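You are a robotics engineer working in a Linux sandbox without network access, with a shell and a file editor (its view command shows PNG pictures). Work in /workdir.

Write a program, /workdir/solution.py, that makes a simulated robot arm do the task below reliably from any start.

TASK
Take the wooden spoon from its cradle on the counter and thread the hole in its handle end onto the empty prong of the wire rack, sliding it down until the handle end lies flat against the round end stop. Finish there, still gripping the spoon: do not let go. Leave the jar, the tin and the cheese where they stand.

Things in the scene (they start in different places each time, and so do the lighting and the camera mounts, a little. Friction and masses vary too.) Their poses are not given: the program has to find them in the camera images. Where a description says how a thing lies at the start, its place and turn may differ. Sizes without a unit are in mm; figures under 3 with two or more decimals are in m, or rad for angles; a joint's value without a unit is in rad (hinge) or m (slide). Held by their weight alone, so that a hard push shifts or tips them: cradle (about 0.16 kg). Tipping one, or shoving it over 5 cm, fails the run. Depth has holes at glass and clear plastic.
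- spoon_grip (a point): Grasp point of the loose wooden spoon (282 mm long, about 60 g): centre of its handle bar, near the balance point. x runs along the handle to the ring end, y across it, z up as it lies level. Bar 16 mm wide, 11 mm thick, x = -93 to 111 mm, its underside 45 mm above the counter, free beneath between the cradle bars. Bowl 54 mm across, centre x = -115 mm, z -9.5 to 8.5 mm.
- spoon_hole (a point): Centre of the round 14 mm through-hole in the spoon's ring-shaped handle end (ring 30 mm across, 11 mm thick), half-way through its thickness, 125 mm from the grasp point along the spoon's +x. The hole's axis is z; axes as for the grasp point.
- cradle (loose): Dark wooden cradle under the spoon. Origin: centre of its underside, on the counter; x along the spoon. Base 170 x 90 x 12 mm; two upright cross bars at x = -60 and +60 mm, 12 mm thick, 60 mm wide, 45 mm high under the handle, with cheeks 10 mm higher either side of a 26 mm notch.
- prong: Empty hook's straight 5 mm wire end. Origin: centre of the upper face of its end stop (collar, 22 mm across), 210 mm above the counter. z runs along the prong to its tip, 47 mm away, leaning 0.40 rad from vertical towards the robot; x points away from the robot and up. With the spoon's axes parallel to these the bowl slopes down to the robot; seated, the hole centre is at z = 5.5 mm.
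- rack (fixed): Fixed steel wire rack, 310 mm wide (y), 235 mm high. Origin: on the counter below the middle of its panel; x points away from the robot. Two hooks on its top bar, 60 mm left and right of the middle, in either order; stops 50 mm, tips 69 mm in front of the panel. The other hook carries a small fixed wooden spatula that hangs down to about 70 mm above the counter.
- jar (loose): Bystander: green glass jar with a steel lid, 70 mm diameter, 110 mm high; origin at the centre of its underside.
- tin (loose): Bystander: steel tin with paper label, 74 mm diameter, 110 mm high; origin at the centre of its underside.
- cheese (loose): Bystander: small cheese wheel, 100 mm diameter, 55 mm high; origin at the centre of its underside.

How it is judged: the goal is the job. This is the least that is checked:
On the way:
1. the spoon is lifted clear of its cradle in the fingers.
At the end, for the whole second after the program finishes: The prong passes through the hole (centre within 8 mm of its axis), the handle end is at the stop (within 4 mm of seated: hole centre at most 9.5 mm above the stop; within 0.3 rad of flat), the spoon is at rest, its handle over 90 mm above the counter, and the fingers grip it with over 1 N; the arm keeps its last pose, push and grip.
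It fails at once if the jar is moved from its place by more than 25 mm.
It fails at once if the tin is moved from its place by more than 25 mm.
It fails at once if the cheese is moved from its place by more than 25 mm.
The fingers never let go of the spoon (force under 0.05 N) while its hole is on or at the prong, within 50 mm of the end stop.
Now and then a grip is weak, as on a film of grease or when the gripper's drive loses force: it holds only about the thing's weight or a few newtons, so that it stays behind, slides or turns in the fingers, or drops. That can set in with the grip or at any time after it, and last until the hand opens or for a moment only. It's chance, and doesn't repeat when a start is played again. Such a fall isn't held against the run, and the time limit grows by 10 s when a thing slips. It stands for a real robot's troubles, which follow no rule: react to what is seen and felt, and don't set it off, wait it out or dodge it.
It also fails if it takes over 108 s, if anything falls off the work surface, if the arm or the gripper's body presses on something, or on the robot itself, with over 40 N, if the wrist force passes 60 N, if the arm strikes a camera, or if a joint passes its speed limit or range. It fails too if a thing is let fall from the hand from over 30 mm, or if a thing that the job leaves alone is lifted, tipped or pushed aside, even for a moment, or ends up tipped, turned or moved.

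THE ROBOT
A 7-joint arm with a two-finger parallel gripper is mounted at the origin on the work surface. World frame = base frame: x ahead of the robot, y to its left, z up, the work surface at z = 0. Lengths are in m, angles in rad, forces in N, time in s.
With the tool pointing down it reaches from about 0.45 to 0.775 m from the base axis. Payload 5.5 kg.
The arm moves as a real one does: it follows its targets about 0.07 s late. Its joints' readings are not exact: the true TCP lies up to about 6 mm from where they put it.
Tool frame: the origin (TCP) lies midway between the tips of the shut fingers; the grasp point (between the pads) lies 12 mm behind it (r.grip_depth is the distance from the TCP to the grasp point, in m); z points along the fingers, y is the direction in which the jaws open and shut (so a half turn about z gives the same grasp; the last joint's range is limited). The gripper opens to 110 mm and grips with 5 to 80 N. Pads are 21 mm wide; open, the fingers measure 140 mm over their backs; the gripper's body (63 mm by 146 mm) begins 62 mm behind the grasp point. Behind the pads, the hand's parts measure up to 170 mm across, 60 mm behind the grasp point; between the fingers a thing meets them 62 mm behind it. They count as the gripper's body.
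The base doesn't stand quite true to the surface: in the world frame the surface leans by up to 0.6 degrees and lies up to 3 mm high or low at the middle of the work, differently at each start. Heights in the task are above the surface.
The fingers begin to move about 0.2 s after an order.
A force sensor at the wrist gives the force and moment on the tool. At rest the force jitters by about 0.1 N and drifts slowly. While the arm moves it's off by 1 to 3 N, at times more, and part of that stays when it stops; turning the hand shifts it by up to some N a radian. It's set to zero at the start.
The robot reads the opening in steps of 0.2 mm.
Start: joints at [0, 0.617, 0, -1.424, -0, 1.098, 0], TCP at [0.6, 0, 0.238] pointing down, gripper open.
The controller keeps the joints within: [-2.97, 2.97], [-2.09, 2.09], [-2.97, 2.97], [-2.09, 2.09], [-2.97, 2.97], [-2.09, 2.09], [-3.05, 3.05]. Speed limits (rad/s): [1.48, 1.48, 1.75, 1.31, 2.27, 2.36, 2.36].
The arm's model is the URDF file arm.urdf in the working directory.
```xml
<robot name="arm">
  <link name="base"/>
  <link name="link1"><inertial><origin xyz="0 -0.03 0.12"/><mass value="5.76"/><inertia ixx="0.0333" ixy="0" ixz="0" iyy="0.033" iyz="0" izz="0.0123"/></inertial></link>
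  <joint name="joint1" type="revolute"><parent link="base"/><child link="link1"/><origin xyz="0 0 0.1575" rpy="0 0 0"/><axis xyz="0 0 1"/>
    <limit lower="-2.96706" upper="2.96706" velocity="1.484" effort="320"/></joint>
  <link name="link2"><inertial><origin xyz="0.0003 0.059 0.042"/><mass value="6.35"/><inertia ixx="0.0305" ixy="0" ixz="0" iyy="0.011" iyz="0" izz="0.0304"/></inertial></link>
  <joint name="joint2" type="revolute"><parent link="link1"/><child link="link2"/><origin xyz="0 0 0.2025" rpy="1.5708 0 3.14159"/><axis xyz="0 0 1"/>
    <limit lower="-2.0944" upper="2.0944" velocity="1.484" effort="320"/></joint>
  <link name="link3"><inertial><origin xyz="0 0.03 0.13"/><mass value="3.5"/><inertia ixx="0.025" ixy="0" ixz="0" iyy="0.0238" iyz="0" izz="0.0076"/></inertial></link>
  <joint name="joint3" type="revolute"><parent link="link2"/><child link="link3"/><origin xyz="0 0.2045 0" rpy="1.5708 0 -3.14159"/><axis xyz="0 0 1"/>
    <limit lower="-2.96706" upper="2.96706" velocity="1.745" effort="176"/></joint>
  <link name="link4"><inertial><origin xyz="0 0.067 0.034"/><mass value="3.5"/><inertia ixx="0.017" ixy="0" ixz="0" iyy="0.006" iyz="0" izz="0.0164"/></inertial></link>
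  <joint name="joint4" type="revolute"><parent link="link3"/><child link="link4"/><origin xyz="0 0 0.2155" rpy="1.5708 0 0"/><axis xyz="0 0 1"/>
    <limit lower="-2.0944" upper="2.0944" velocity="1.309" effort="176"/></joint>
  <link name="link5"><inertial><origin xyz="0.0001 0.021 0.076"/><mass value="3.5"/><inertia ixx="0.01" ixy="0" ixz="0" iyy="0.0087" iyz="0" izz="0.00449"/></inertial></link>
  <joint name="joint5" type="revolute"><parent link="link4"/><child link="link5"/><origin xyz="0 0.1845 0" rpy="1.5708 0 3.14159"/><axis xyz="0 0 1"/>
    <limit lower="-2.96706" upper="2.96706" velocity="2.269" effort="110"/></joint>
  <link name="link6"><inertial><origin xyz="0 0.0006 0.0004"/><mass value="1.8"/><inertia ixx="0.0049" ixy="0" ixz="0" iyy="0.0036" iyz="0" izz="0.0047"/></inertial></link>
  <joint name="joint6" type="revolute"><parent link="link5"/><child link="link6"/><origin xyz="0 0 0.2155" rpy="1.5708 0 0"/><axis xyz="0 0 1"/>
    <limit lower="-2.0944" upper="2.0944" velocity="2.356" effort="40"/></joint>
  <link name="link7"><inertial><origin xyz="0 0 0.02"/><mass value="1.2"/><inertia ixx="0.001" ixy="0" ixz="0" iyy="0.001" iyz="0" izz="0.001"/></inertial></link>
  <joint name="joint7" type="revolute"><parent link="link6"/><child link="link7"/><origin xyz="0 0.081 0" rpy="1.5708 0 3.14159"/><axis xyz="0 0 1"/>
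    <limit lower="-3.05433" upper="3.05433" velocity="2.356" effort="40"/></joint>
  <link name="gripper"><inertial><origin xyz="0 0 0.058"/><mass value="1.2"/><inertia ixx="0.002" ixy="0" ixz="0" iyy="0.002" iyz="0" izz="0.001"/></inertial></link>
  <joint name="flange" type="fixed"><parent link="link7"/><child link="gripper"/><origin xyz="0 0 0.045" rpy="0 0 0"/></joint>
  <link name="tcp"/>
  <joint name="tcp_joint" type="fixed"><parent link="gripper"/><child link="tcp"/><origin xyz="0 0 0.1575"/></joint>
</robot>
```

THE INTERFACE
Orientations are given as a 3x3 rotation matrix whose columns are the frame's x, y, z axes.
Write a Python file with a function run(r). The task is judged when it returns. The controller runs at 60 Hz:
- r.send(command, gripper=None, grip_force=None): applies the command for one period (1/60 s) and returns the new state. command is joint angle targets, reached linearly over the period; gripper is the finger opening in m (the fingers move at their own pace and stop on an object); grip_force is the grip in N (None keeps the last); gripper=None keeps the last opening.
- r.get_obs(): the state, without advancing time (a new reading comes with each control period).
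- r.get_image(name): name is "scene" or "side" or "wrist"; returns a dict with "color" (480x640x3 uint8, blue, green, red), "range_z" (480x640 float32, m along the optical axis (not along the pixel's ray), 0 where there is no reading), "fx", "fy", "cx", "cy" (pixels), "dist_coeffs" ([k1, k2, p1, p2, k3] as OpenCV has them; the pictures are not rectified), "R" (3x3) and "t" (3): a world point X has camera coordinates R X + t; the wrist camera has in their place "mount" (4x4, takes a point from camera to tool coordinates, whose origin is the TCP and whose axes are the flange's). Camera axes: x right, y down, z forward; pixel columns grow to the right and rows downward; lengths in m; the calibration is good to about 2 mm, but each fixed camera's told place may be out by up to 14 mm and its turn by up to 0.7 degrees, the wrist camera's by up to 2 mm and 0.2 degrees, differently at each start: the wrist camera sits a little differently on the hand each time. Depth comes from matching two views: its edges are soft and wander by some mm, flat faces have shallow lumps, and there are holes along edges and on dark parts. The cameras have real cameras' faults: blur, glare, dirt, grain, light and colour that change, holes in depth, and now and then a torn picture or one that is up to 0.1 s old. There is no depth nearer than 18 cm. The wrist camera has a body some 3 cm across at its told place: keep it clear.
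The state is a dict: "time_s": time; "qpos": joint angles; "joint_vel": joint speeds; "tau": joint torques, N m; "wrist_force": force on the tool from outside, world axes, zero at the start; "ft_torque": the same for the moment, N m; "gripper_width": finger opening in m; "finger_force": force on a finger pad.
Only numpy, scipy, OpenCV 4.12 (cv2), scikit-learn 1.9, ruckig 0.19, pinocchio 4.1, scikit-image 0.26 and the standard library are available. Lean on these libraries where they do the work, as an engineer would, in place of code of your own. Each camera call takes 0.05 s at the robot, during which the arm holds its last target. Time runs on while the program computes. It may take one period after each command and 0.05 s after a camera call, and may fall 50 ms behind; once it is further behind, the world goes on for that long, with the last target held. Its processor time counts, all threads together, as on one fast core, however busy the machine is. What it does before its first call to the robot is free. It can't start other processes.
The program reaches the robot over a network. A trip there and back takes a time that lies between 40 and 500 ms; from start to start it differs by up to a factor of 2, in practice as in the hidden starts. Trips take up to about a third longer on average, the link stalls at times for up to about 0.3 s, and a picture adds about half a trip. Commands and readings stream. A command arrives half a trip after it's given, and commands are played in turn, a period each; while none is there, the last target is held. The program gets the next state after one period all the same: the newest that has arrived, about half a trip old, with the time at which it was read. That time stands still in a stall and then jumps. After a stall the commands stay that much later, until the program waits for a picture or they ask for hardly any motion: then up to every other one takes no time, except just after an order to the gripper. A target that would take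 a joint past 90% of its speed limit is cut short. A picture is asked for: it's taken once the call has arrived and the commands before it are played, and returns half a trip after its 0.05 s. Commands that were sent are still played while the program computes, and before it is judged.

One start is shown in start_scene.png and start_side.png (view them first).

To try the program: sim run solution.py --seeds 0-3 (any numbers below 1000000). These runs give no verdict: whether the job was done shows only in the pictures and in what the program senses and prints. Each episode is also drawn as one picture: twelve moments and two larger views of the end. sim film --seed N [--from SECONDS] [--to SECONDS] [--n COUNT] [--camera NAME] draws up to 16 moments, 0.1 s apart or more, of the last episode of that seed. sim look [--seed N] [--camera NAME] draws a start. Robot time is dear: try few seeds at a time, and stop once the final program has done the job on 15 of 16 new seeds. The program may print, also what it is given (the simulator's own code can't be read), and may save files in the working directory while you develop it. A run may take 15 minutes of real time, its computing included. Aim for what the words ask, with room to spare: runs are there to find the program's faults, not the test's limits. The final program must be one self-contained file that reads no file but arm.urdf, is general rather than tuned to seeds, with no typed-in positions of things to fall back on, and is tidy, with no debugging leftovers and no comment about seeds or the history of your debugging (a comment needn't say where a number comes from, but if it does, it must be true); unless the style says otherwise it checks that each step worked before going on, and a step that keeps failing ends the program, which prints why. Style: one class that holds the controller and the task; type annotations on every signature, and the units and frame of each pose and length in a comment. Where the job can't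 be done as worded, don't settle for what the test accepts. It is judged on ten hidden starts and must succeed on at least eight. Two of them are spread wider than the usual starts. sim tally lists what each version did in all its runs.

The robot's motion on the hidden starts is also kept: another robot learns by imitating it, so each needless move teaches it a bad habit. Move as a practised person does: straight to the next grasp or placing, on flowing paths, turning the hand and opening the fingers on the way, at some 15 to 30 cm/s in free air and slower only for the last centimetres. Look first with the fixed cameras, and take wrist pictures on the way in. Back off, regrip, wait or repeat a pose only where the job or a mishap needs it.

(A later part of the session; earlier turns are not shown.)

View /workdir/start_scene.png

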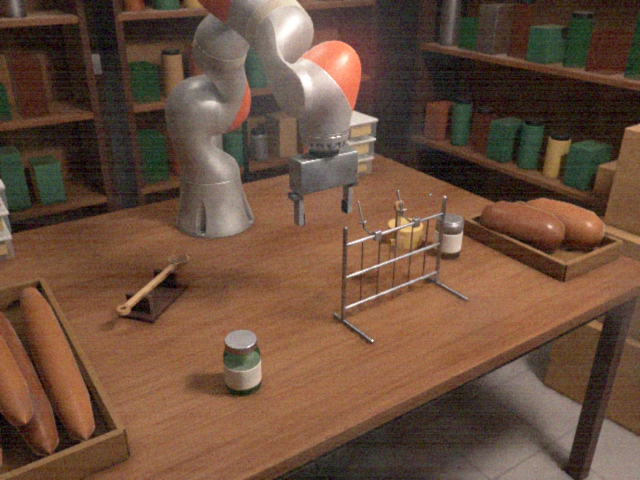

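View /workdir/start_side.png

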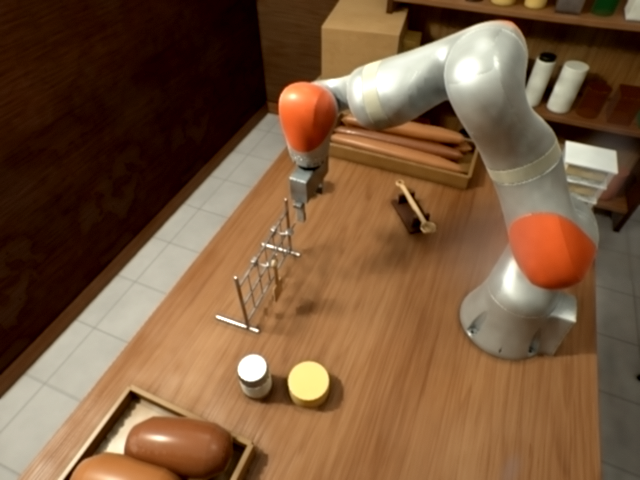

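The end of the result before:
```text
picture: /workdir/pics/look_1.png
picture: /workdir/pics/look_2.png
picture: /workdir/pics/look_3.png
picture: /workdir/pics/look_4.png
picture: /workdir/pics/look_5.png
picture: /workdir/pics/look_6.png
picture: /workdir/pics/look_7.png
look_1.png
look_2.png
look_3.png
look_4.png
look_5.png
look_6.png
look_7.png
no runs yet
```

```bash
cd /workdir; python -c "
import cv2,numpy as np
im=[cv2.imread(f'pics/look_{i}.png') for i in range(1,8)]
print([i.shape for i in im])
"
```

View /workdir/pics/look_1.png

View /workdir/pics/look_7.png

```text
[(480, 640, 3), (480, 640, 3), (480, 640, 3), (480, 640, 3), (480, 640, 3), (480, 640, 3), (480, 640, 3)]
```

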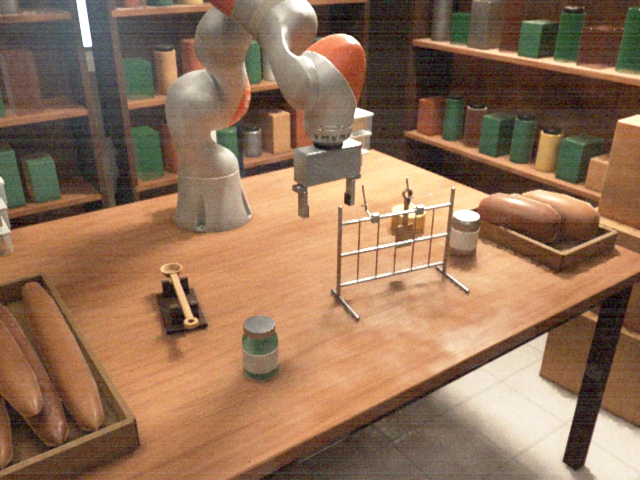

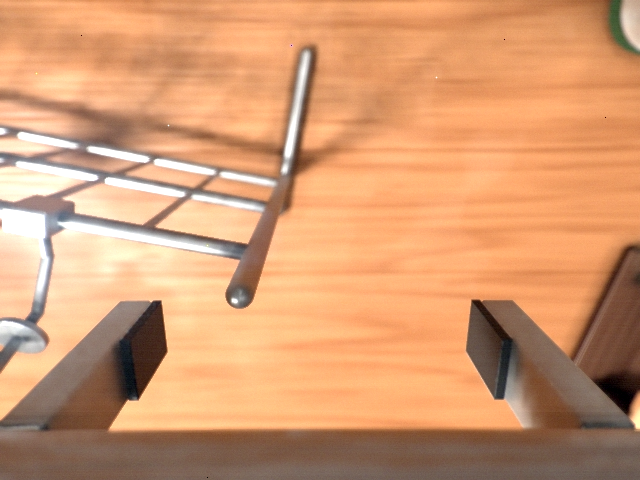

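```bash
cd /workdir; for s in 6 7 8 9 10 11; do sim look --seed $s; done >/dev/null; python -c "
import cv2,numpy as np
im=[cv2.imread(f'pics/look_{i}.png')[130:430,60:560] for i in list(range(1,7))+list(range(8,14))]
cv2.imwrite('m.png',np.vstack([np.hstack(im[i:i+3]) for i in (0,3,6,9)]))
"
```

View /workdir/m.png

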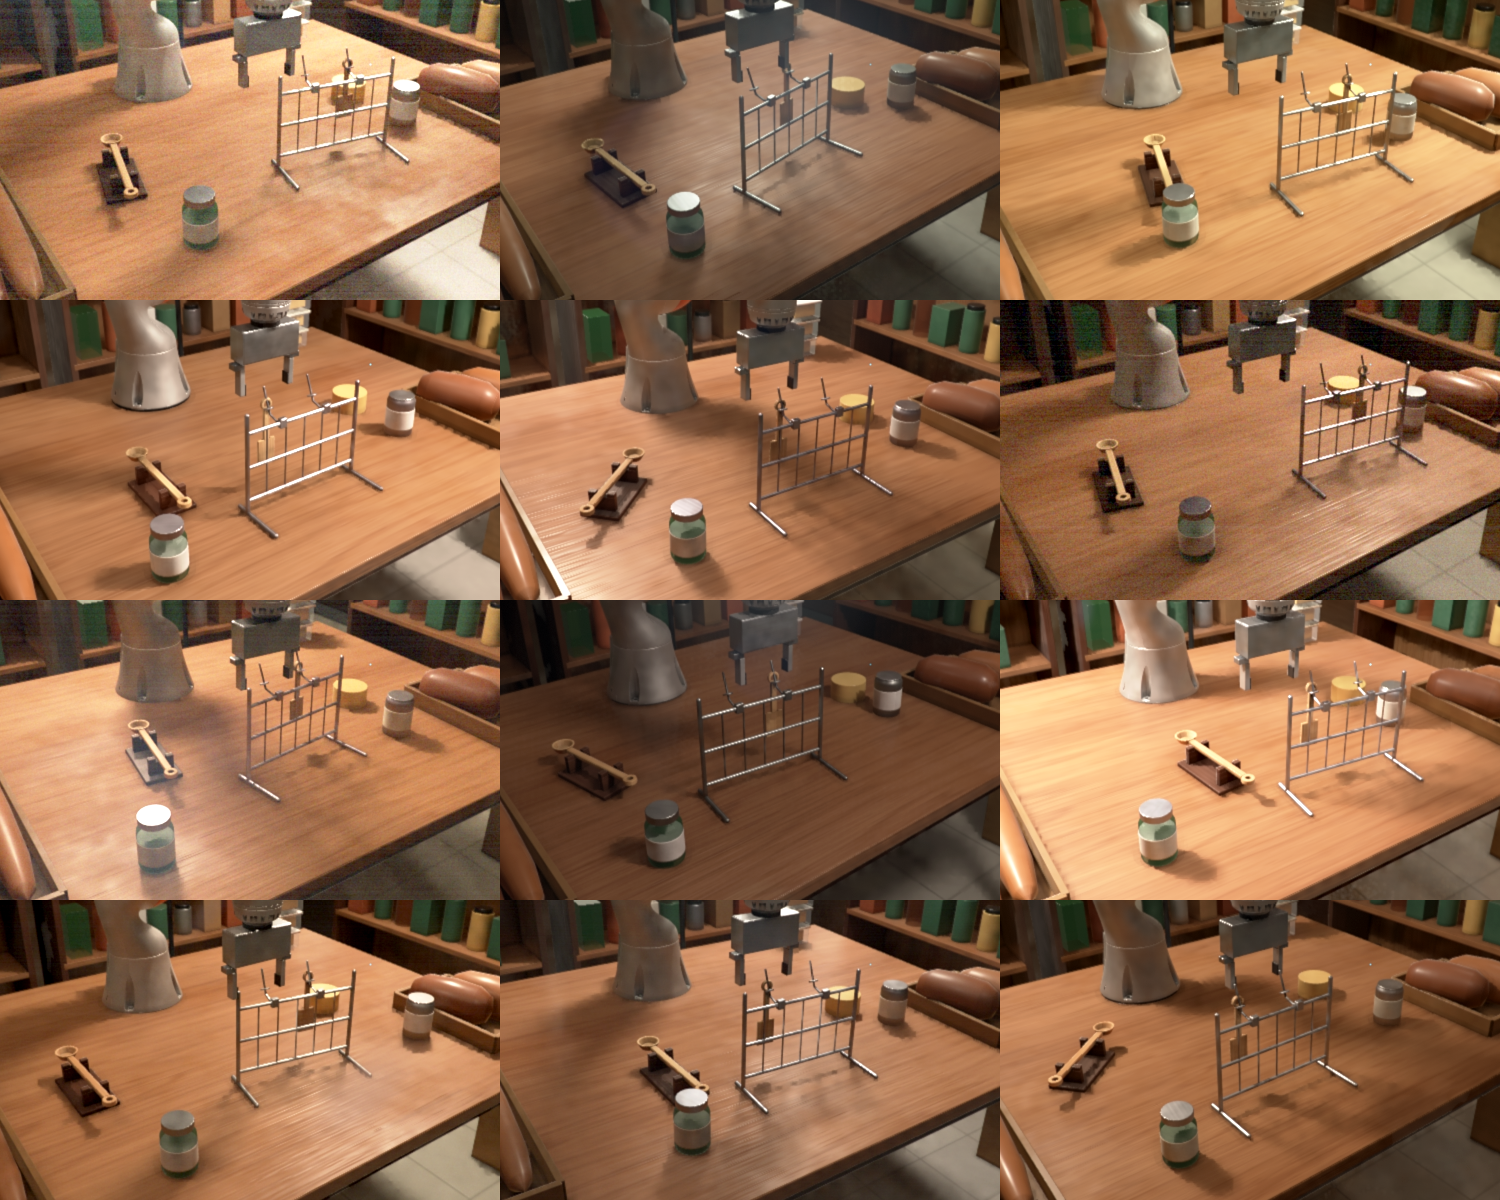

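```bash
cd /workdir; mkdir -p dev data; cat > dev/probe0.py <<'E'
import pickle, numpy as np, time, os
def run(r):
    o=r.get_obs(); print(o, r.grip_depth, [a for a in dir(r) if not a.startswith('_')])
    d={'obs':o}
    for n in ['scene','side','wrist','scene','side']:
        im=r.get_image(n); d.setdefault(n,[]).append(im); print(n, r.get_obs()['time_s'])
    for i in range(8):
        print(r.send(o['qpos'])['time_s'],end=' ')
    k=len([f for f in os.listdir('/workdir/data') if f.startswith('s0_')])
    pickle.dump(d,open(f'/workdir/data/s0_{time.time():.0f}_{k}.pkl','wb'))
    for n in ['scene','side','wrist']:
        print(n,{k:v for k,v in d[n][0].items() if k not in('color','range_z')})
E
sim run dev/probe0.py --seeds 0-3; ls data
```

```text
seed 0: ran (4.73 s)
  peaks (forces smoothed over 0.04 s; joint_speed as a share of its limit): {'wrist_N': 0.02, 'joint_speed': 0.0}
  printed:
    {'time_s': 0.0, 'qpos': array([-1.54810711e-06,  6.17299364e-01,  2.78254115e-06, -1.42439901e+00,
            2.03870762e-08,  1.09829703e+00,  2.79665865e-06]), 'joint_vel': array([-0.00132648, -0.00052806, -0.00103458, -0.00022062,  0.00057578,
            0.00181083,  0.00026939]), 'tau': array([-3.51477893e-01, -6.02045776e+01, -6.66992445e-01,  2.46084016e+01,
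           -6.57587433e-01,  1.58174699e-02,  1.89694287e-02]), 'wrist_force': array([0., 0., 0.]), 'ft_torque': array([-0.00303321, -0.00196199, -0.00456243]), 'finger_force': 0.0, 'gripper_width': 0.11052000000000001} 0.0125 ['IKError', 'get_image', 'get_obs', 'grip_depth', 'send']
    scene 0.425
    side 1.05
    wrist 1.6667
    scene 2.2833
    side 2.8917
    2.925 2.9417 2.95 2.9667 2.9833 3.0 3.025 3.0417 scene {'fx': 608.2933333333333, 'fy': 607.6533333333333, 'cx': 315.44666666666666, 'cy': 242.64666666666668, 'dist_coeffs': array([0., 0., 0., 0., 0.]), 'R': array([[ 0.5770336 ,  0.81662753,  0.01231685],
           [ 0.35850103, -0.23971091, -0.90222818],
           [-0.73383188,  0.52503158, -0.43108306]]), 't': array([-0.32094296, -0.05977142,  1.89824306])}
    side {'fx': 425.72, 'fy': 425.72, 'cx': 319.5, 'cy': 239.5, 'dist_coeffs': array([-0.05,  0.06,  0.  ,  0.  ,  0.  ]), 'R': array([[-9.25717991e-01, -3.78213657e-01, -7.93988089e-04],
           [-2.80092383e-01,  6.86963460e-01, -6.70544153e-01],
           [ 2.54154397e-01, -6.20512396e-01, -7.41869199e-01]]), 't': array([0.51804639, 0.24019463, 1.21259737])}
    wrist {'fx': 422.9333333333333, 'fy': 422.9333333333333, 'cx': 319.09999999999997, 'cy': 233.36666666666667, 'dist_coeffs': array([0.0232, 0.    , 0.    , 0.    , 0.    ]), 'mount': array([[-4.31047047e-04,  9.54269337e-01,  2.98947899e-01,
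            -7.74149150e-02],
           [-9.99998493e-01, -9.14141418e-04,  1.47614594e-03,
            -2.26114500e-03],
           [ 1.68192147e-03, -2.98946812e-01,  9.54268293e-01,
            -1.36646323e-01],
           [ 0.00000000e+00,  0.00000000e+00,  0.00000000e+00,
             1.00000000e+00]])}
seed 1: ran (4.8 s)
  peaks (forces smoothed over 0.04 s; joint_speed as a share of its limit): {'wrist_N': 0.02, 'joint_speed': 0.0}
  printed:
    {'time_s': 0.0, 'qpos': array([ 3.75878280e-07,  6.17301060e-01,  2.19558916e-07, -1.42440090e+00,
            5.96475679e-07,  1.09830195e+00, -6.30691120e-07]), 'joint_vel': array([-0.0012656 , -0.00014341,  0.00161892,  0.00099924,  0.00053432,
            0.00085065,  0.00068723]), 'tau': array([ 1.69397584e-02, -5.99113590e+01, -4.72606834e-01,  2.47651122e+01,
           -6.23568008e-01, -3.88162261e-03,  1.86014989e-02]), 'wrist_force': array([0., 0., 0.]), 'ft_torque': array([ 0.00450226, -0.01030095,  0.00304764]), 'finger_force': 0.0, 'gripper_width': 0.11052000000000001} 0.0125 ['IKError', 'get_image', 'get_obs', 'grip_depth', 'send']
    scene 0.4417
    side 1.075
    wrist 1.7083
    scene 2.3333
    side 2.9667
    2.9833 3.0 3.0167 3.0417 3.0583 3.075 3.0917 3.1083 scene {'fx': 608.2933333333333, 'fy': 607.6533333333333, 'cx': 315.44666666666666, 'cy': 242.64666666666668, 'dist_coeffs': array([0., 0., 0., 0., 0.]), 'R': array([[ 0.58473298,  0.81099516, -0.01934415],
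           [ 0.35793063, -0.27932263, -0.89099076],
           [-0.72799245,  0.51406782, -0.45360916]]), 't': array([-0.33230535, -0.09943356,  1.87292234])}
    side {'fx': 425.72, 'fy': 425.72, 'cx': 319.5, 'cy': 239.5, 'dist_coeffs': array([-0.05,  0.06,  0.  ,  0.  ,  0.  ]), 'R': array([[-0.93824619, -0.34582594,  0.00992484],
           [-0.26115688,  0.68913537, -0.67593603],
           [ 0.22691666, -0.63678635, -0.73689346]]), 't': array([0.50910548, 0.23852466, 1.21664929])}
    wrist {'fx': 422.9333333333333, 'fy': 422.9333333333333, 'cx': 319.09999999999997, 'cy': 233.36666666666667, 'dist_coeffs': array([0.0232, 0.    , 0.    , 0.    , 0.    ]), 'mount': array([[-4.31047047e-04,  9.54269337e-01,  2.98947899e-01,
            -7.74150291e-02],
           [-9.99998493e-01, -9.14141418e-04,  1.47614594e-03,
            -2.25948075e-03],
           [ 1.68192147e-03, -2.98946812e-01,  9.54268293e-01,
            -1.36645298e-01],
           [ 0.00000000e+00,  0.00000000e+00,  0.00000000e+00,
             1.00000000e+00]])}
seed 2: ran (3.89 s)
  peaks (forces smoothed over 0.04 s; joint_speed as a share of its limit): {'wrist_N': 0.03, 'joint_speed': 0.0}
  printed:
    {'time_s': 0.0, 'qpos': array([ 2.54744889e-06,  6.17301084e-01,  1.45320051e-06, -1.42439914e+00,
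           -1.71500455e-06,  1.09830317e+00,  2.41717178e-07]), 'joint_vel': array([ 0.0009883 ,  0.00027813,  0.0007006 , -0.00077997,  0.00085371,
            0.0014626 ,  0.00015456]), 'tau': array([-4.36030889e-01, -6.02684155e+01, -7.30118489e-01,  2.45771158e+01,
           -6.55073512e-01,  2.39909186e-02, -3.36953496e-03]), 'wrist_force': array([0., 0., 0.]), 'ft_torque': array([ 0.00113388,  0.00591551, -0.00322181]), 'finger_force': 0.0, 'gripper_width': 0.11052000000000001} 0.0125 ['IKError', 'get_image', 'get_obs', 'grip_depth', 'send']
    scene 0.325
    side 0.775
    wrist 1.25
    scene 1.7083
    side 2.175
    2.1833 2.2 2.225 2.2417 2.2583 2.275 2.2917 2.3083 scene {'fx': 608.2933333333333, 'fy': 607.6533333333333, 'cx': 315.44666666666666, 'cy': 242.64666666666668, 'dist_coeffs': array([0., 0., 0., 0., 0.]), 'R': array([[ 0.58174434,  0.81292636,  0.0269119 ],
           [ 0.36320324, -0.23002516, -0.90286867],
           [-0.72777533,  0.53501322, -0.42907332]]), 't': array([-0.34951455, -0.05482465,  1.84791126])}
    side {'fx': 425.72, 'fy': 425.72, 'cx': 319.5, 'cy': 239.5, 'dist_coeffs': array([-0.05,  0.06,  0.  ,  0.  ,  0.  ]), 'R': array([[-0.91932568, -0.39349486,  0.00144858],
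           [-0.29058048,  0.67639436, -0.67679661],
           [ 0.26533617, -0.62261743, -0.73616863]]), 't': array([0.53212953, 0.25315806, 1.2144972 ])}
    wrist {'fx': 422.9333333333333, 'fy': 422.9333333333333, 'cx': 319.09999999999997, 'cy': 233.36666666666667, 'dist_coeffs': array([0.0232, 0.    , 0.    , 0.    , 0.    ]), 'mount': array([[-4.31047047e-04,  9.54269337e-01,  2.98947899e-01,
            -7.74155117e-02],
           [-9.99998493e-01, -9.14141418e-04,  1.47614594e-03,
            -2.25639003e-03],
           [ 1.68192147e-03, -2.98946812e-01,  9.54268293e-01,
            -1.36643543e-01],
           [ 0.00000000e+00,  0.00000000e+00,  0.00000000e+00,
             1.00000000e+00]])}
seed 3: ran (4.94 s)
  peaks (forces smoothed over 0.04 s; joint_speed as a share of its limit): {'wrist_N': 0.03, 'joint_speed': 0.0}
  printed:
    {'time_s': 0.0, 'qpos': array([ 1.05167514e-06,  6.17300675e-01, -2.05206325e-07, -1.42439941e+00,
            2.87502877e-06,  1.09830096e+00,  1.03753597e-06]), 'joint_vel': array([ 1.80369112e-04,  7.49602899e-04, -5.44442332e-04, -6.39294017e-04,
           -1.48665552e-04, -9.65744312e-04,  1.57160679e-05]), 'tau': array([-1.72038498e-01, -6.05334648e+01, -6.06698566e-01,  2.44245781e+01,
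           -6.41012878e-01,  6.38828032e-02,  2.28099798e-02]), 'wrist_force': array([0., 0., 0.]), 'ft_torque': array([-0.00299645, -0.0041656 , -0.00636993]), 'finger_force': 0.0, 'gripper_width': 0.11052000000000001} 0.0125 ['IKError', 'get_image', 'get_obs', 'grip_depth', 'send']
    scene 0.4583
    side 1.1167
    wrist 1.7667
    scene 2.425
    side 3.0917
    3.1083 3.125 3.1417 3.1583 3.1667 3.1833 3.2 3.2167 scene {'fx': 608.2933333333333, 'fy': 607.6533333333333, 'cx': 315.44666666666666, 'cy': 242.64666666666668, 'dist_coeffs': array([0., 0., 0., 0., 0.]), 'R': array([[ 0.56944266,  0.82202327,  0.00357729],
           [ 0.36592071, -0.24958372, -0.89655451],
           [-0.73609584,  0.51184539, -0.44291896]]), 't': array([-0.31761661, -0.07185333,  1.86706618])}
    side {'fx': 425.72, 'fy': 425.72, 'cx': 319.5, 'cy': 239.5, 'dist_coeffs': array([-0.05,  0.06,  0.  ,  0.  ,  0.  ]), 'R': array([[-9.30401508e-01, -3.66541659e-01, -4.97010175e-04],
           [-2.70550281e-01,  6.87657843e-01, -6.73742708e-01],
           [ 2.47296542e-01, -6.26716765e-01, -7.38965843e-01]]), 't': array([0.52359251, 0.21892423, 1.21751276])}
    wrist {'fx': 422.9333333333333, 'fy': 422.9333333333333, 'cx': 319.09999999999997, 'cy': 233.36666666666667, 'dist_coeffs': array([0.0232, 0.    , 0.    , 0.    , 0.    ]), 'mount': array([[-4.31047047e-04,  9.54269337e-01,  2.98947899e-01,
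            -7.74155957e-02],
           [-9.99998493e-01, -9.14141418e-04,  1.47614594e-03,
            -2.25970911e-03],
           [ 1.68192147e-03, -2.98946812e-01,  9.54268293e-01,
            -1.36645735e-01],
           [ 0.00000000e+00,  0.00000000e+00,  0.00000000e+00,
             1.00000000e+00]])}
seed 0 drawn, picture: /workdir/pics/film_4_0.png
seed 1 drawn, picture: /workdir/pics/film_4_1.png
seed 2 drawn, picture: /workdir/pics/film_4_2.png
seed 3 drawn, picture: /workdir/pics/film_4_3.png
4 run
s0_1799214901_0.pkl
s0_1799214901_1.pkl
s0_1799214901_2.pkl
s0_1799214901_3.pkl
```

```bash
cd /workdir; cat > dev/common.py <<'E'
import numpy as np, cv2, pickle, glob
import pinocchio as pin
M=pin.buildModelFromUrdf('/workdir/arm.urdf');D=M.createData();F=M.getFrameId('tcp')
def fk(q):
    pin.framesForwardKinematics(M,D,np.array(q));return D.oMf[F].homogeneous.copy()
def campose(im,q=None):
    if 'mount' in im: return fk(q)@im['mount']
    T=np.eye(4);T[:3,:3]=im['R'].T;T[:3,3]=-im['R'].T@im['t'];return T
def K(im): return np.array([[im['fx'],0,im['cx']],[0,im['fy'],im['cy']],[0,0,1]])
def cloud(im,T):
    u,v=np.meshgrid(np.arange(640.),np.arange(480.))
    n=cv2.undistortPoints(np.stack([u,v],-1).reshape(-1,1,2),K(im),im['dist_coeffs']).reshape(480,640,2)
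    P=np.dstack([n,np.ones((480,640))])*im['range_z'][...,None]
    return P@T[:3,:3].T+T[:3,3]
def hmap(im,T,lo=-.02,hi=.28):
    P=cloud(im,T);h=cv2.applyColorMap(np.clip((P[...,2]-lo)/(hi-lo)*255,0,255).astype('u1'),cv2.COLORMAP_TURBO);h[im['range_z']==0]=0;return h
E
cat > dev/v0.py <<'E'
from common import *
fs=sorted(glob.glob('../data/s0_*'))
rows=[]
for f in fs[:3]:
    d=pickle.load(open(f,'rb'))
    rows.append(np.hstack([hmap(d[n][0],campose(d[n][0],d['obs']['qpos'])) for n in ['scene','side','wrist']]))
    for n in ['scene','side','wrist']: print(n,campose(d[n][0],d['obs']['qpos'])[:3,3])
print(fk(d['obs']['qpos']))
cv2.imwrite('../m.png',np.vstack(rows))
E
cd dev; python v0.py
```

View /workdir/m.png

```text
scene [ 1.56810483 -0.71713841  0.75279607]
side [0.24051309 0.79432267 1.06464042]
wrist [ 0.67722267 -0.00225493  0.37427431]
scene [ 1.59961427 -0.74887456  0.76832598]
side [0.2386546  0.78335899 1.06106107]
wrist [ 0.67722298 -0.00226176  0.37427878]
scene [ 1.58149672 -0.71249439  0.76367479]
side [0.24529458 0.80440916 1.04745917]
wrist [ 0.67722297 -0.00225978  0.37427682]
[[-9.99998738e-01  1.82259492e-06  1.58895509e-03  6.00024601e-01]
 [ 1.82961926e-06  1.00000000e+00  4.41927522e-06  6.71480359e-07]
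 [-1.58895508e-03  4.42217682e-06 -9.99998738e-01  2.37508262e-01]
 [ 0.00000000e+00  0.00000000e+00  0.00000000e+00  1.00000000e+00]]
```

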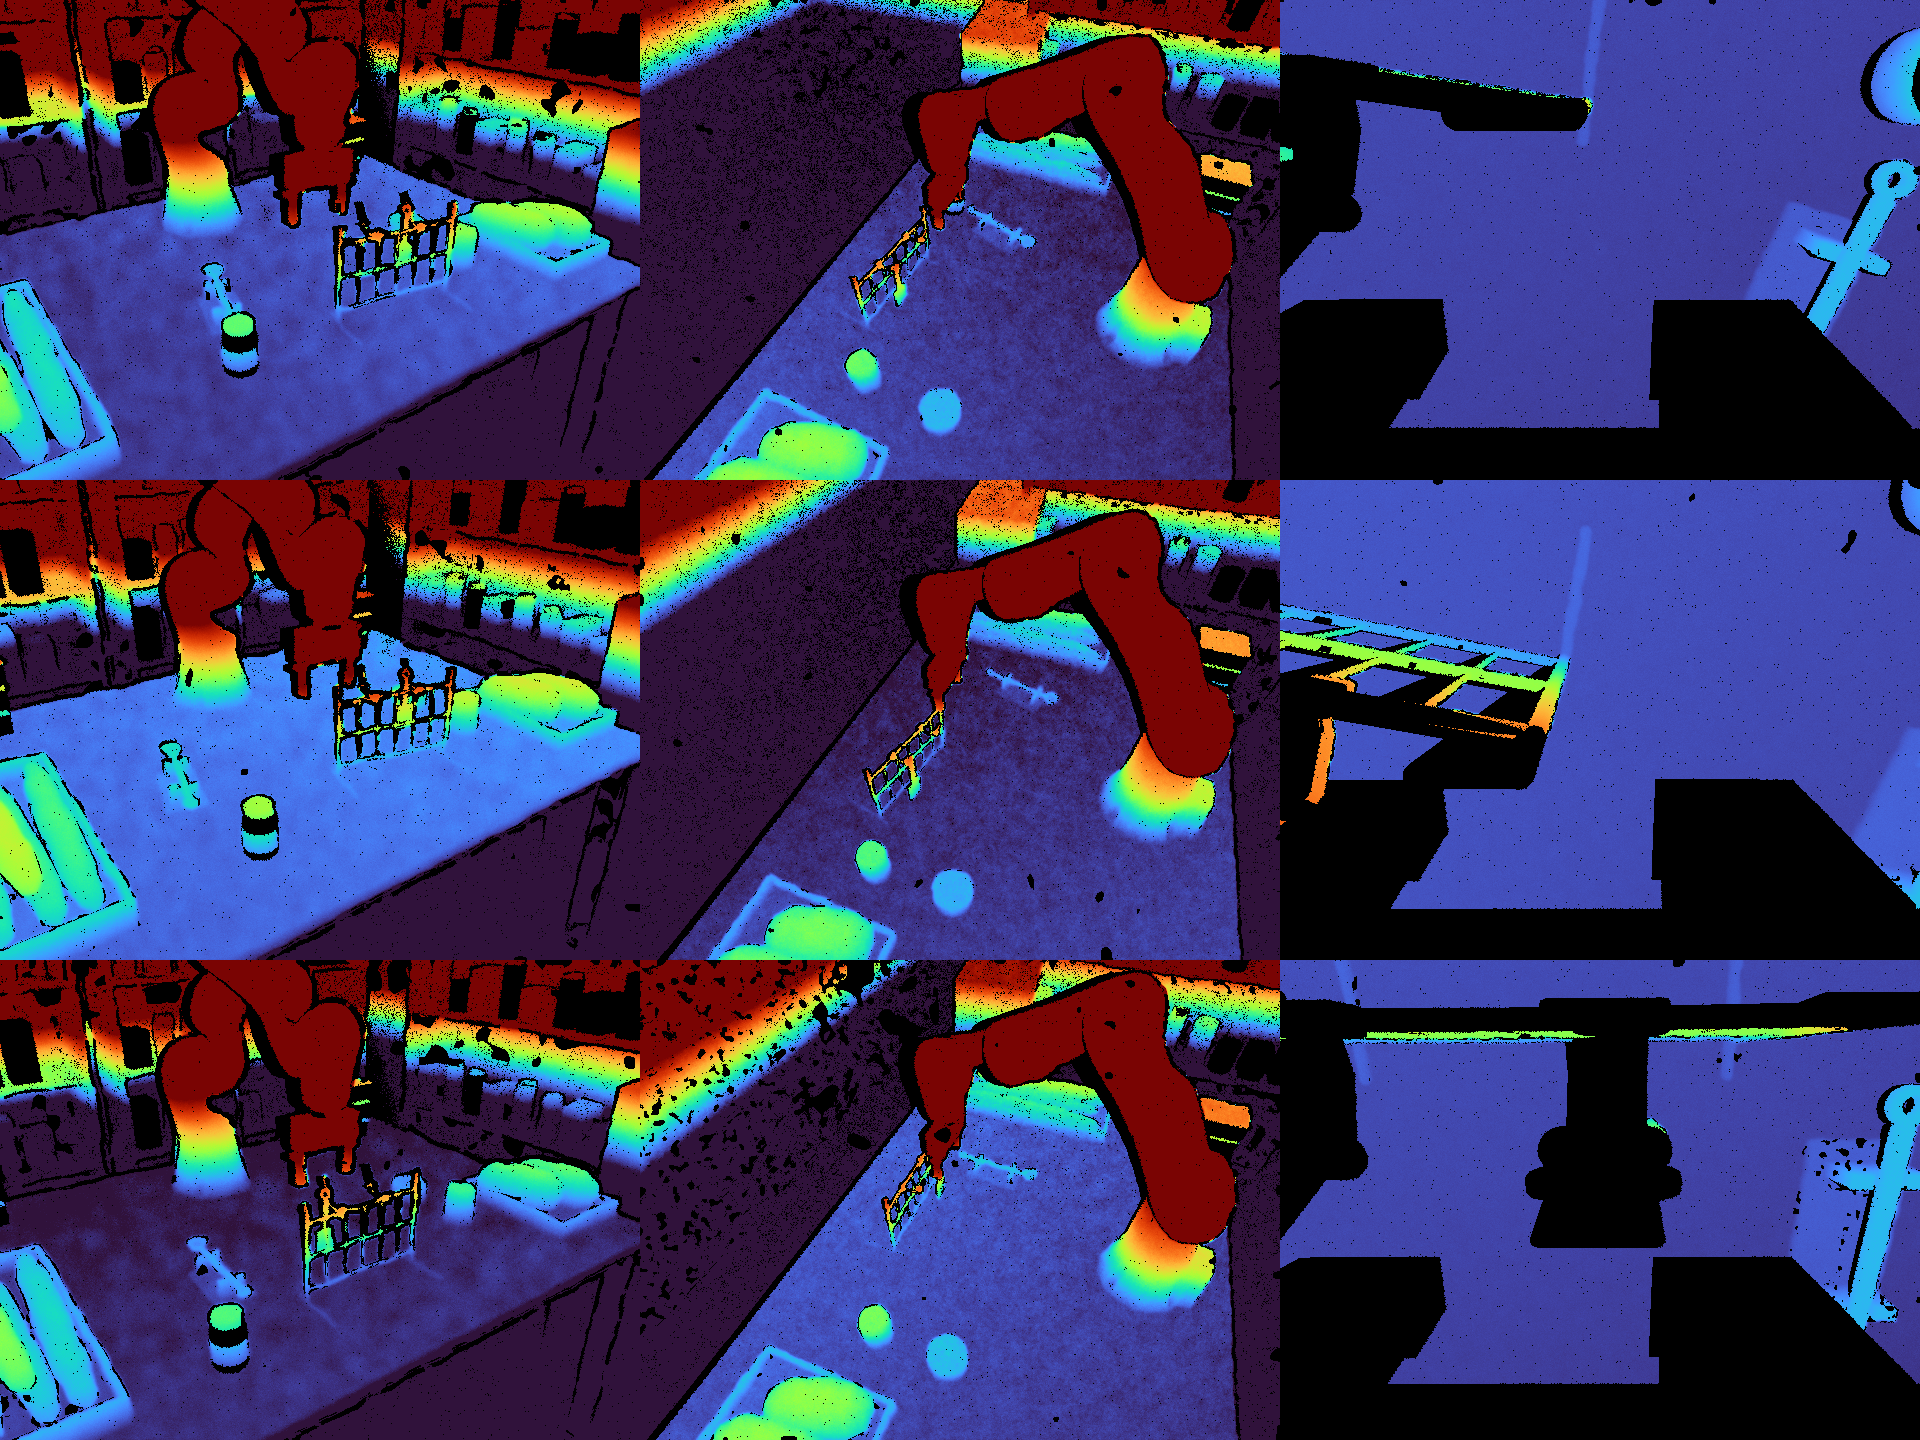

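```bash
cd /workdir/dev; python -c "import matplotlib; print(matplotlib.__version__)"; cat > v1.py <<'E'
from common import *
fs=sorted(glob.glob('../data/s0_*'))
def level(P):
    m=(P[:,0]>.2)&(P[:,0]<.9)&(abs(P[:,1])<.45)&(abs(P[:,2])<.05);Q=P[m]
    A=np.c_[Q[:,:2],np.ones(len(Q))];k=np.ones(len(Q),bool)
    for t in (.02,.01,.006,.005):
        c=np.linalg.lstsq(A[k],Q[k,2],rcond=None)[0];k=abs(A@c-Q[:,2])<t
    print(c,np.std((A@c-Q[:,2])[k]))
    P=P.copy();P[:,2]-=P[:,:2]@c[:2]+c[2];return P
rows=[]
for f in fs:
    d=pickle.load(open(f,'rb'));row=[]
    for n in ['scene','side']:
        im=d[n][0];P=level(cloud(im,campose(im))[im['range_z']>0])
        P=P[(P[:,2]>.015)&(P[:,2]<.3)];P=P[np.argsort(P[:,2])]
        img=np.zeros((480,720,3),'u1');col=cv2.applyColorMap((P[:,2]/.28*255).clip(0,255).astype('u1')[None],cv2.COLORMAP_TURBO)[0]
        for g in np.arange(-.6,1,.1):
            cv2.line(img,(int(360-g*600),0),(int(360-g*600),480),(50,50,50));cv2.line(img,(0,int((.95-g)*600)),(720,int((.95-g)*600)),(50,50,50))
        u=(360-P[:,1]*600).astype(int);v=((.95-P[:,0])*600).astype(int);m=(u>=0)&(u<720)&(v>=0)&(v<480)
        img[v[m],u[m]]=col[m];row.append(img)
    rows.append(np.hstack(row))
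cv2.imwrite('../m.png',np.vstack(rows))
E
python v1.py
```

View /workdir/m.png

```text
[0.00051781 0.01818203 0.00353501] 0.0022632862683882302
[ 0.01058605  0.01162605 -0.01182306] 0.002446505125567552
[-0.00691253  0.01581332  0.02838877] 0.0022110587495560523
[-0.01074073  0.00891242 -0.00540205] 0.0024687162945528354
[ 1.10187843e-02 -9.03059437e-05 -1.81759827e-02] 0.0022413054742041437
[ 0.01361142 -0.00769383 -0.00125689] 0.002428156200835858
[-0.00600466  0.00430416 -0.00271989] 0.0022226266837180575
[-0.01323061 -0.00206358  0.00340985] 0.0024492345486536527
Traceback (most recent call last):
  File "<string>", line 1, in <module>
    import matplotlib; print(matplotlib.__version__)
    ^^^^^^^^^^^^^^^^^
ModuleNotFoundError: No module named 'matplotlib'
```

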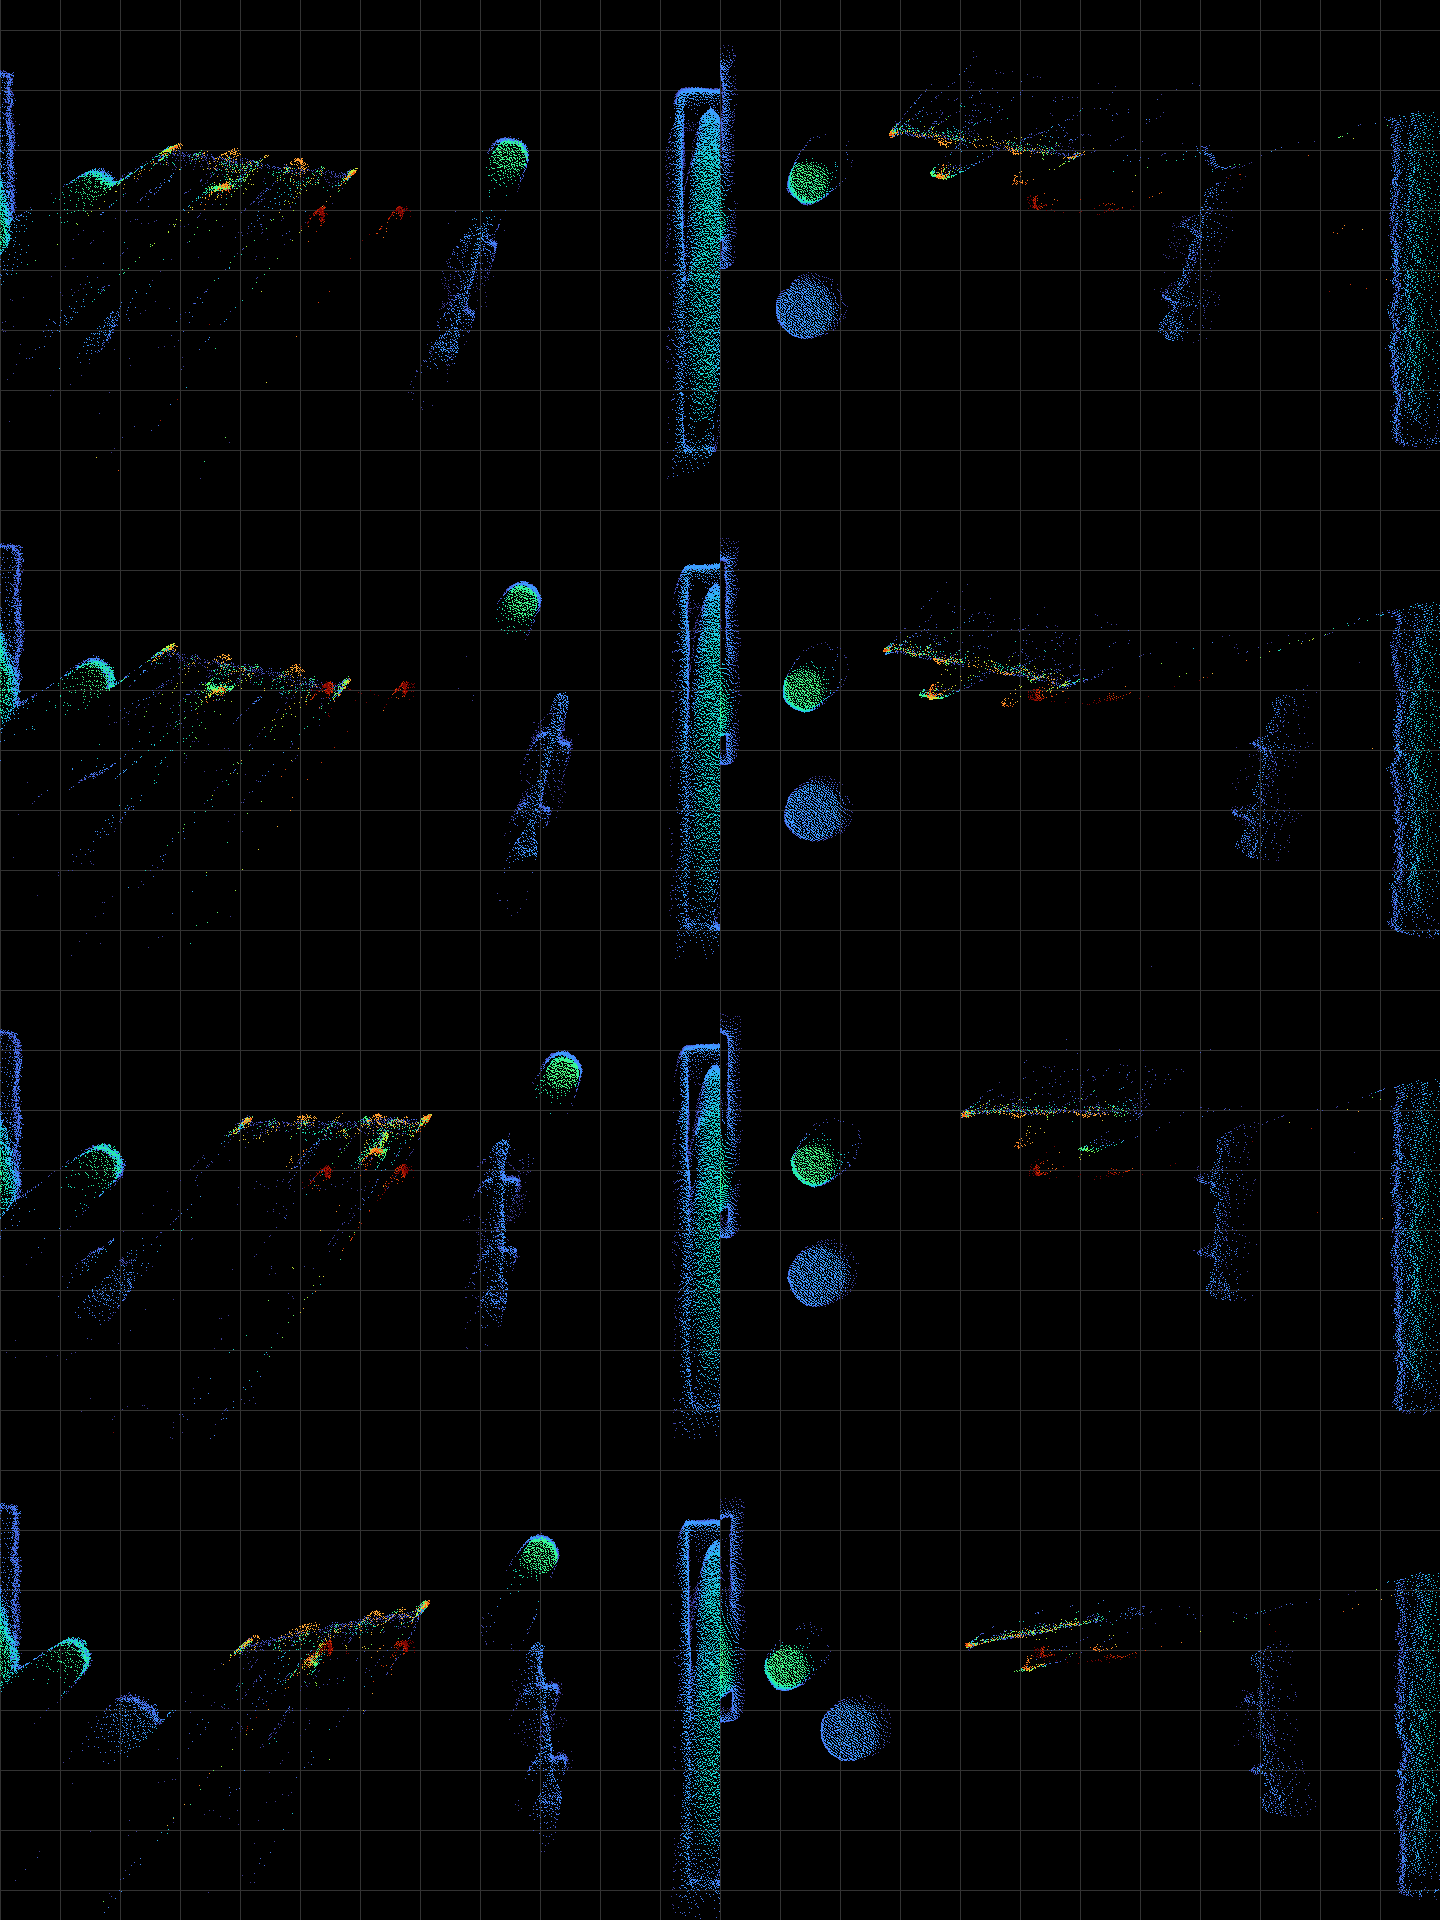

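```bash
cd /workdir/dev; cat > base.py <<'E'
import numpy as np, cv2, pinocchio as pin, pickle, time
from scipy.spatial.transform import Rotation, Slerp
from scipy.interpolate import BSpline
DT=1/60
def pose(p=(0,0,0),rv=(0,0,0)):
    T=np.eye(4);T[:3,:3]=Rotation.from_rotvec(rv).as_matrix();T[:3,3]=p;return T
FLIP=pose(rv=(0,np.pi,0))
class B:
    def __init__(s,r):
        s.r=r;s.M=pin.buildModelFromUrdf('/workdir/arm.urdf');s.D=s.M.createData();s.F=s.M.getFrameId('tcp');s.log=[];s.pics=[]
        if r: s.q=np.array(r.get_obs()['qpos'])
    def fk(s,q):
        pin.framesForwardKinematics(s.M,s.D,q);return s.D.oMf[s.F].homogeneous.copy()
    def ik(s,T,q):
        q=q.copy()
        for _ in range(60):
            C=s.fk(q);e=np.r_[T[:3,3]-C[:3,3],pin.log3(T[:3,:3]@C[:3,:3].T)]
            if np.linalg.norm(e)<1e-6:break
            J=pin.computeFrameJacobian(s.M,s.D,q,s.F,pin.LOCAL_WORLD_ALIGNED);J[:,2]=0
            d=J.T@np.linalg.solve(J@J.T+1e-5*np.eye(6),e);q+=d*min(1,.3/np.abs(d).max())
        assert np.linalg.norm(e)<1e-4 and np.all(abs(q)<s.M.upperPositionLimit-.01),q
        return q
    def send(s,q,g=None,f=None):
        s.q=q;o=s.r.send(q,g,f);s.log.append((q.copy(),o));return o
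    def move(s,T,via=(),v=.2,g=None):
        A=s.fk(s.q);P=np.array([A[:3,3],*via,T[:3,3]]);k=min(3,len(P)-1)
        sp=BSpline(np.r_[[0]*k,np.linspace(0,1,len(P)-k+1),[1]*k],P,k);u=np.linspace(0,1,200);X=sp(u)
        L=np.r_[0,np.cumsum(np.linalg.norm(np.diff(X,axis=0),axis=1))]
        sl=Slerp([0,1],Rotation.from_matrix([A[:3,:3],T[:3,:3]]));ang=np.linalg.norm(pin.log3(A[:3,:3].T@T[:3,:3]))
        n=int(max(L[-1]/v,ang/.6,.6)/DT);t=np.arange(1,n+1)/n;w=t**3*(10-15*t+6*t*t);Q=[s.q]
        for a in w:
            C=np.eye(4);C[:3,:3]=sl(min(a,1)).as_matrix();C[:3,3]=sp(np.interp(a*L[-1],L,u));Q.append(s.ik(C,Q[-1]))
        for q in Q[1:]: s.send(q,g)
    def hold(s,n,g=None,f=None):
        for _ in range(n):o=s.send(s.q,g,f)
        return o
    def pic(s,n,tag=''):
        im=s.r.get_image(n);im['q']=s.r.get_obs()['qpos'];im['tag']=tag or n;im['qc']=s.q.copy();s.pics.append(im);return im
    def cloud(s,im):
        if 'mount' in im:T=s.fk(np.array(im['q']))@im['mount']
        else:T=np.eye(4);T[:3,:3]=im['R'].T;T[:3,3]=-im['R'].T@im['t']
        z=im['range_z'];v,u=np.nonzero((z>0)&(z<2.2));K=np.array([[im['fx'],0,im['cx']],[0,im['fy'],im['cy']],[0,0,1]])
        n=cv2.undistortPoints(np.c_[u,v].astype('f4')[:,None],K,np.array(im['dist_coeffs']))[:,0]
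        P=(np.c_[n,np.ones(len(n))]*z[v,u,None])@T[:3,:3].T+T[:3,3]
        Q=P[::7];Q=Q[(Q[:,0]>.2)&(Q[:,0]<.9)&(abs(Q[:,1])<.45)&(abs(Q[:,2])<.05)]
        A=np.c_[Q[:,:2],np.ones(len(Q))];k=np.ones(len(Q),bool)
        for t in (.02,.01,.006,.005,.005):
            c=np.linalg.lstsq(A[k],Q[k,2],rcond=None)[0];k=abs(A@c-Q[:,2])<t
        P[:,2]-=P[:,:2]@c[:2]+c[2];return P
    def raster(s,P,c=.005):
        return np.histogram2d(P[:,0],P[:,1],bins=(160,240),range=((.15,.95),(-.6,.6)))[0].astype('f4')
    def match(s,maps,fn,yaws,c=.005):
        g=np.arange(-40,41)*c;X,Y=np.meshgrid(g,g,indexing='ij');best=(-9,)
        for a in yaws:
            k=fn(X*np.cos(a)+Y*np.sin(a),-X*np.sin(a)+Y*np.cos(a)).astype('f4')
            S=[cv2.filter2D(m,-1,k,borderType=cv2.BORDER_CONSTANT) for m in maps]
            T=sum(cv2.dilate(x,np.ones((5,5),'u1')) for x in S)+.1*sum(S)
            i,j=np.unravel_index(T.argmax(),T.shape)
            if T[i,j]>best[0]:best=(T[i,j],.15+(i+.5)*c,-.6+(j+.5)*c,a)
        return best
    def coarse(s,ims):
        Ps=[s.cloud(i) for i in ims];d=np.ones((3,3),'u1')
        def band(P,a,b):return (s.raster(P[(P[:,2]>a)&(P[:,2]<b)])>0).astype('f4')
        rm=[sum(cv2.dilate(band(P,z,z+.03),d) for z in (.12,.15,.18))/3 for P in Ps]
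        def rk(x,y):
            a=(abs(x)<.008)&(abs(y)<.158);b=(abs(x)<.035)&(abs(y)<.2)&~((abs(x)<.02)&(abs(y)<.165));return a/a.sum()-b/b.sum()
        sm=[cv2.dilate(band(P,.035,.07),d[:2,:2])-cv2.dilate(band(P,.075,.2),d[:2,:2]) for P in Ps]
        def sk(x,y):
            a=(abs(x)<.14)&(abs(y)<.009);b=(abs(x)<.185)&(abs(y)<.06)&~((abs(x)<.15)&(abs(y)<.032));return a/a.sum()-np.where(b,1/b.sum(),0)
        rack=s.match(rm,rk,np.arange(-.7,.71,.035));sp=s.match([np.maximum(m,0) for m in sm],sk,np.arange(-1.57,1.57,.06))
        R=pose((rack[1],rack[2],0),(0,0,rack[3]));cnt=[]
        for P in Ps:
            L=(P-R[:3,3])@R[:3,:3];cnt.append([int(((abs(L[:,0]+.055)<.022)&(abs(L[:,1]-y)<.04)&(L[:,2]>.08)&(L[:,2]<.18)).sum()) for y in (-.06,.06)])
        return rack,sp,cnt
E
cat > t0.py <<'E'
from base import *;import glob
b=B(None)
for f in sorted(glob.glob('../data/s0_*')):
    d=pickle.load(open(f,'rb'))
    for k in (0,1):
        t=time.process_time();r=b.coarse([d['scene'][k],d['side'][k]]);print(np.round(r[0],3),np.round(r[1],3),r[2],time.process_time()-t)
E
python t0.py
```

```text
[ 0.615  0.698  0.163 -0.14 ] [ 1.958  0.493 -0.528 -0.01 ] [[64, 307], [0, 173]] 1.2271161689999999
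[ 0.639  0.698  0.158 -0.14 ] [ 1.966  0.522 -0.528 -0.01 ] [[51, 301], [0, 171]] 0.9948240800000003
[ 0.917  0.642  0.172 -0.21 ] [ 2.089  0.458 -0.302 -0.19 ] [[25, 300], [1, 182]] 0.9353512849999994
[ 0.871  0.638  0.178 -0.21 ] [ 2.116  0.458 -0.302 -0.25 ] [[24, 296], [3, 166]] 0.9169323779999994
[ 0.905  0.688  0.047 -0.035] [ 2.073  0.518 -0.227 -0.07 ] [[268, 5], [63, 0]] 0.9456490890000007
[0.844 0.682 0.042 0.   ] [ 2.07   0.512 -0.232 -0.07 ] [[280, 3], [77, 0]] 0.9672003079999998
[1.036 0.632 0.057 0.175] [ 2.09   0.462 -0.308  0.11 ] [[7, 167], [2, 65]] 1.011408233000001
[1.076 0.632 0.057 0.175] [ 2.104  0.468 -0.308  0.05 ] [[8, 183], [1, 72]] 0.9684439290000011
```

```bash
cd /workdir/dev; python - <<'E'
s=open('base.py').read()
s=s.replace("sm=[cv2.dilate(band(P,.035,.07),d[:2,:2])-cv2.dilate(band(P,.075,.2),d[:2,:2]) for P in Ps]","sm=[cv2.dilate(band(P,.035,.12),d[:2,:2]) for P in Ps]")
s=s.replace("np.where(b,1/b.sum(),0)","np.where(b,2.5/b.sum(),0)")
open('base.py','w').write(s)
E
python t0.py
cat > probe1_body.py <<'E'
def run(r):
    b=B(r);ims=[b.pic('scene'),b.pic('side')];rack,sp,cnt=b.coarse(ims);print(rack,sp,cnt)
    c=np.sum(cnt,0);side=.06 if c[0]>c[1] else -.06
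    R=pose((rack[1],rack[2],0),(0,0,rack[3]));Pr=R@pose((-.05,side,.21),(0,-.4,0));S=pose((sp[1],sp[2],.05),(0,0,sp[3]))
    b.move(R@pose((-.1,0,.36))@FLIP,via=[(.59,0,.34)]);b.hold(12);b.pic('wrist','rack_top')
    b.move(R@pose((-.2,0,.28),(0,-.0,0))@pose(rv=(0,-.1,0))@FLIP);b.hold(12);b.pic('wrist','rack_front')
    b.move(R@pose((-.1,side-.08,.33),(0,-.25,0))@FLIP);b.hold(12);b.pic('wrist','rack_look')
    b.move(S@pose((.06,0,.13))@FLIP,via=[(.52,-.2,.36)]);b.hold(12);b.pic('wrist','spoon_hi')
    b.move(S@pose((.05,0,.07))@FLIP,g=.06);b.hold(12);b.pic('wrist','spoon_lo')
    pickle.dump(dict(pics=b.pics,log=b.log,R=R,S=S,side=side),open(f'/workdir/data/p1_{rack[1]:.3f}_{rack[2]:.3f}.pkl','wb'))
E
cat base.py probe1_body.py > probe1.py; cd ..; sim run dev/probe1.py --seeds 4-6; ls data
```

```text
[ 0.615  0.698  0.163 -0.14 ] [ 1.859  0.642  0.588 -0.01 ] [[64, 307], [0, 173]] 0.9273467799999999
[ 0.639  0.698  0.158 -0.14 ] [ 1.857  0.702  0.588 -0.01 ] [[51, 301], [0, 171]] 0.8959169000000002
[ 0.917  0.642  0.172 -0.21 ] [ 1.98   0.698  0.588 -0.01 ] [[25, 300], [1, 182]] 0.9137371450000003
[ 0.871  0.638  0.178 -0.21 ] [ 2.017  0.458 -0.302 -0.25 ] [[24, 296], [3, 166]] 1.0890827719999998
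[ 0.905  0.688  0.047 -0.035] [ 1.977  0.692  0.588 -0.01 ] [[268, 5], [63, 0]] 1.2263788929999997
[0.844 0.682 0.042 0.   ] [ 1.983  0.692  0.588 -0.01 ] [[280, 3], [77, 0]] 1.1279786640000005
[1.036 0.632 0.057 0.175] [ 1.991  0.462 -0.308  0.11 ] [[7, 167], [2, 65]] 1.072841393
[1.076 0.632 0.057 0.175] [ 2.008  0.468 -0.308  0.11 ] [[8, 183], [1, 72]] 0.9109146379999995
seed 4: ran (10.92 s, 0.36 s of it while the program computed)
  peaks (forces smoothed over 0.04 s; joint_speed as a share of its limit): {'wrist_N': 7.41, 'joint_speed': 0.9}
  printed:
    (np.float32(0.8461345), np.float64(0.6875), np.float64(0.057499999999999996), np.float64(-0.034999999999999365)) (np.float32(1.9901861), np.float64(0.4675), np.float64(-0.33249999999999996), np.float64(-0.7899999999999994)) [[281, 14], [65, 0]]
seed 5: ran (12.22 s, 0.53 s of it while the program computed)
  peaks (forces smoothed over 0.04 s; joint_speed as a share of its limit): {'wrist_N': 6.77, 'joint_speed': 0.9}
  printed:
    (np.float32(0.88238734), np.float64(0.6675), np.float64(0.21750000000000003), np.float64(-0.13999999999999946)) (np.float32(1.940865), np.float64(0.4475), np.float64(-0.3075), np.float64(-0.2499999999999989)) [[8, 226], [0, 186]]
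seed 6: ran (10.56 s, 0.5 s of it while the program computed)
  peaks (forces smoothed over 0.04 s; joint_speed as a share of its limit): {'wrist_N': 6.14, 'joint_speed': 0.9}
  printed:
    (np.float32(1.1290451), np.float64(0.5875), np.float64(0.10250000000000004), np.float64(0.1400000000000008)) (np.float32(1.9781772), np.float64(0.4325), np.float64(-0.20749999999999996), np.float64(-0.12999999999999878)) [[14, 171], [2, 85]]
seed 4 drawn, picture: /workdir/pics/film_7_4.png
seed 5 drawn, picture: /workdir/pics/film_7_5.png
seed 6 drawn, picture: /workdir/pics/film_7_6.png
3 run
p1_0.588_0.103.pkl
p1_0.667_0.218.pkl
p1_0.688_0.057.pkl
s0_1799214901_0.pkl
s0_1799214901_1.pkl
s0_1799214901_2.pkl
s0_1799214901_3.pkl
```

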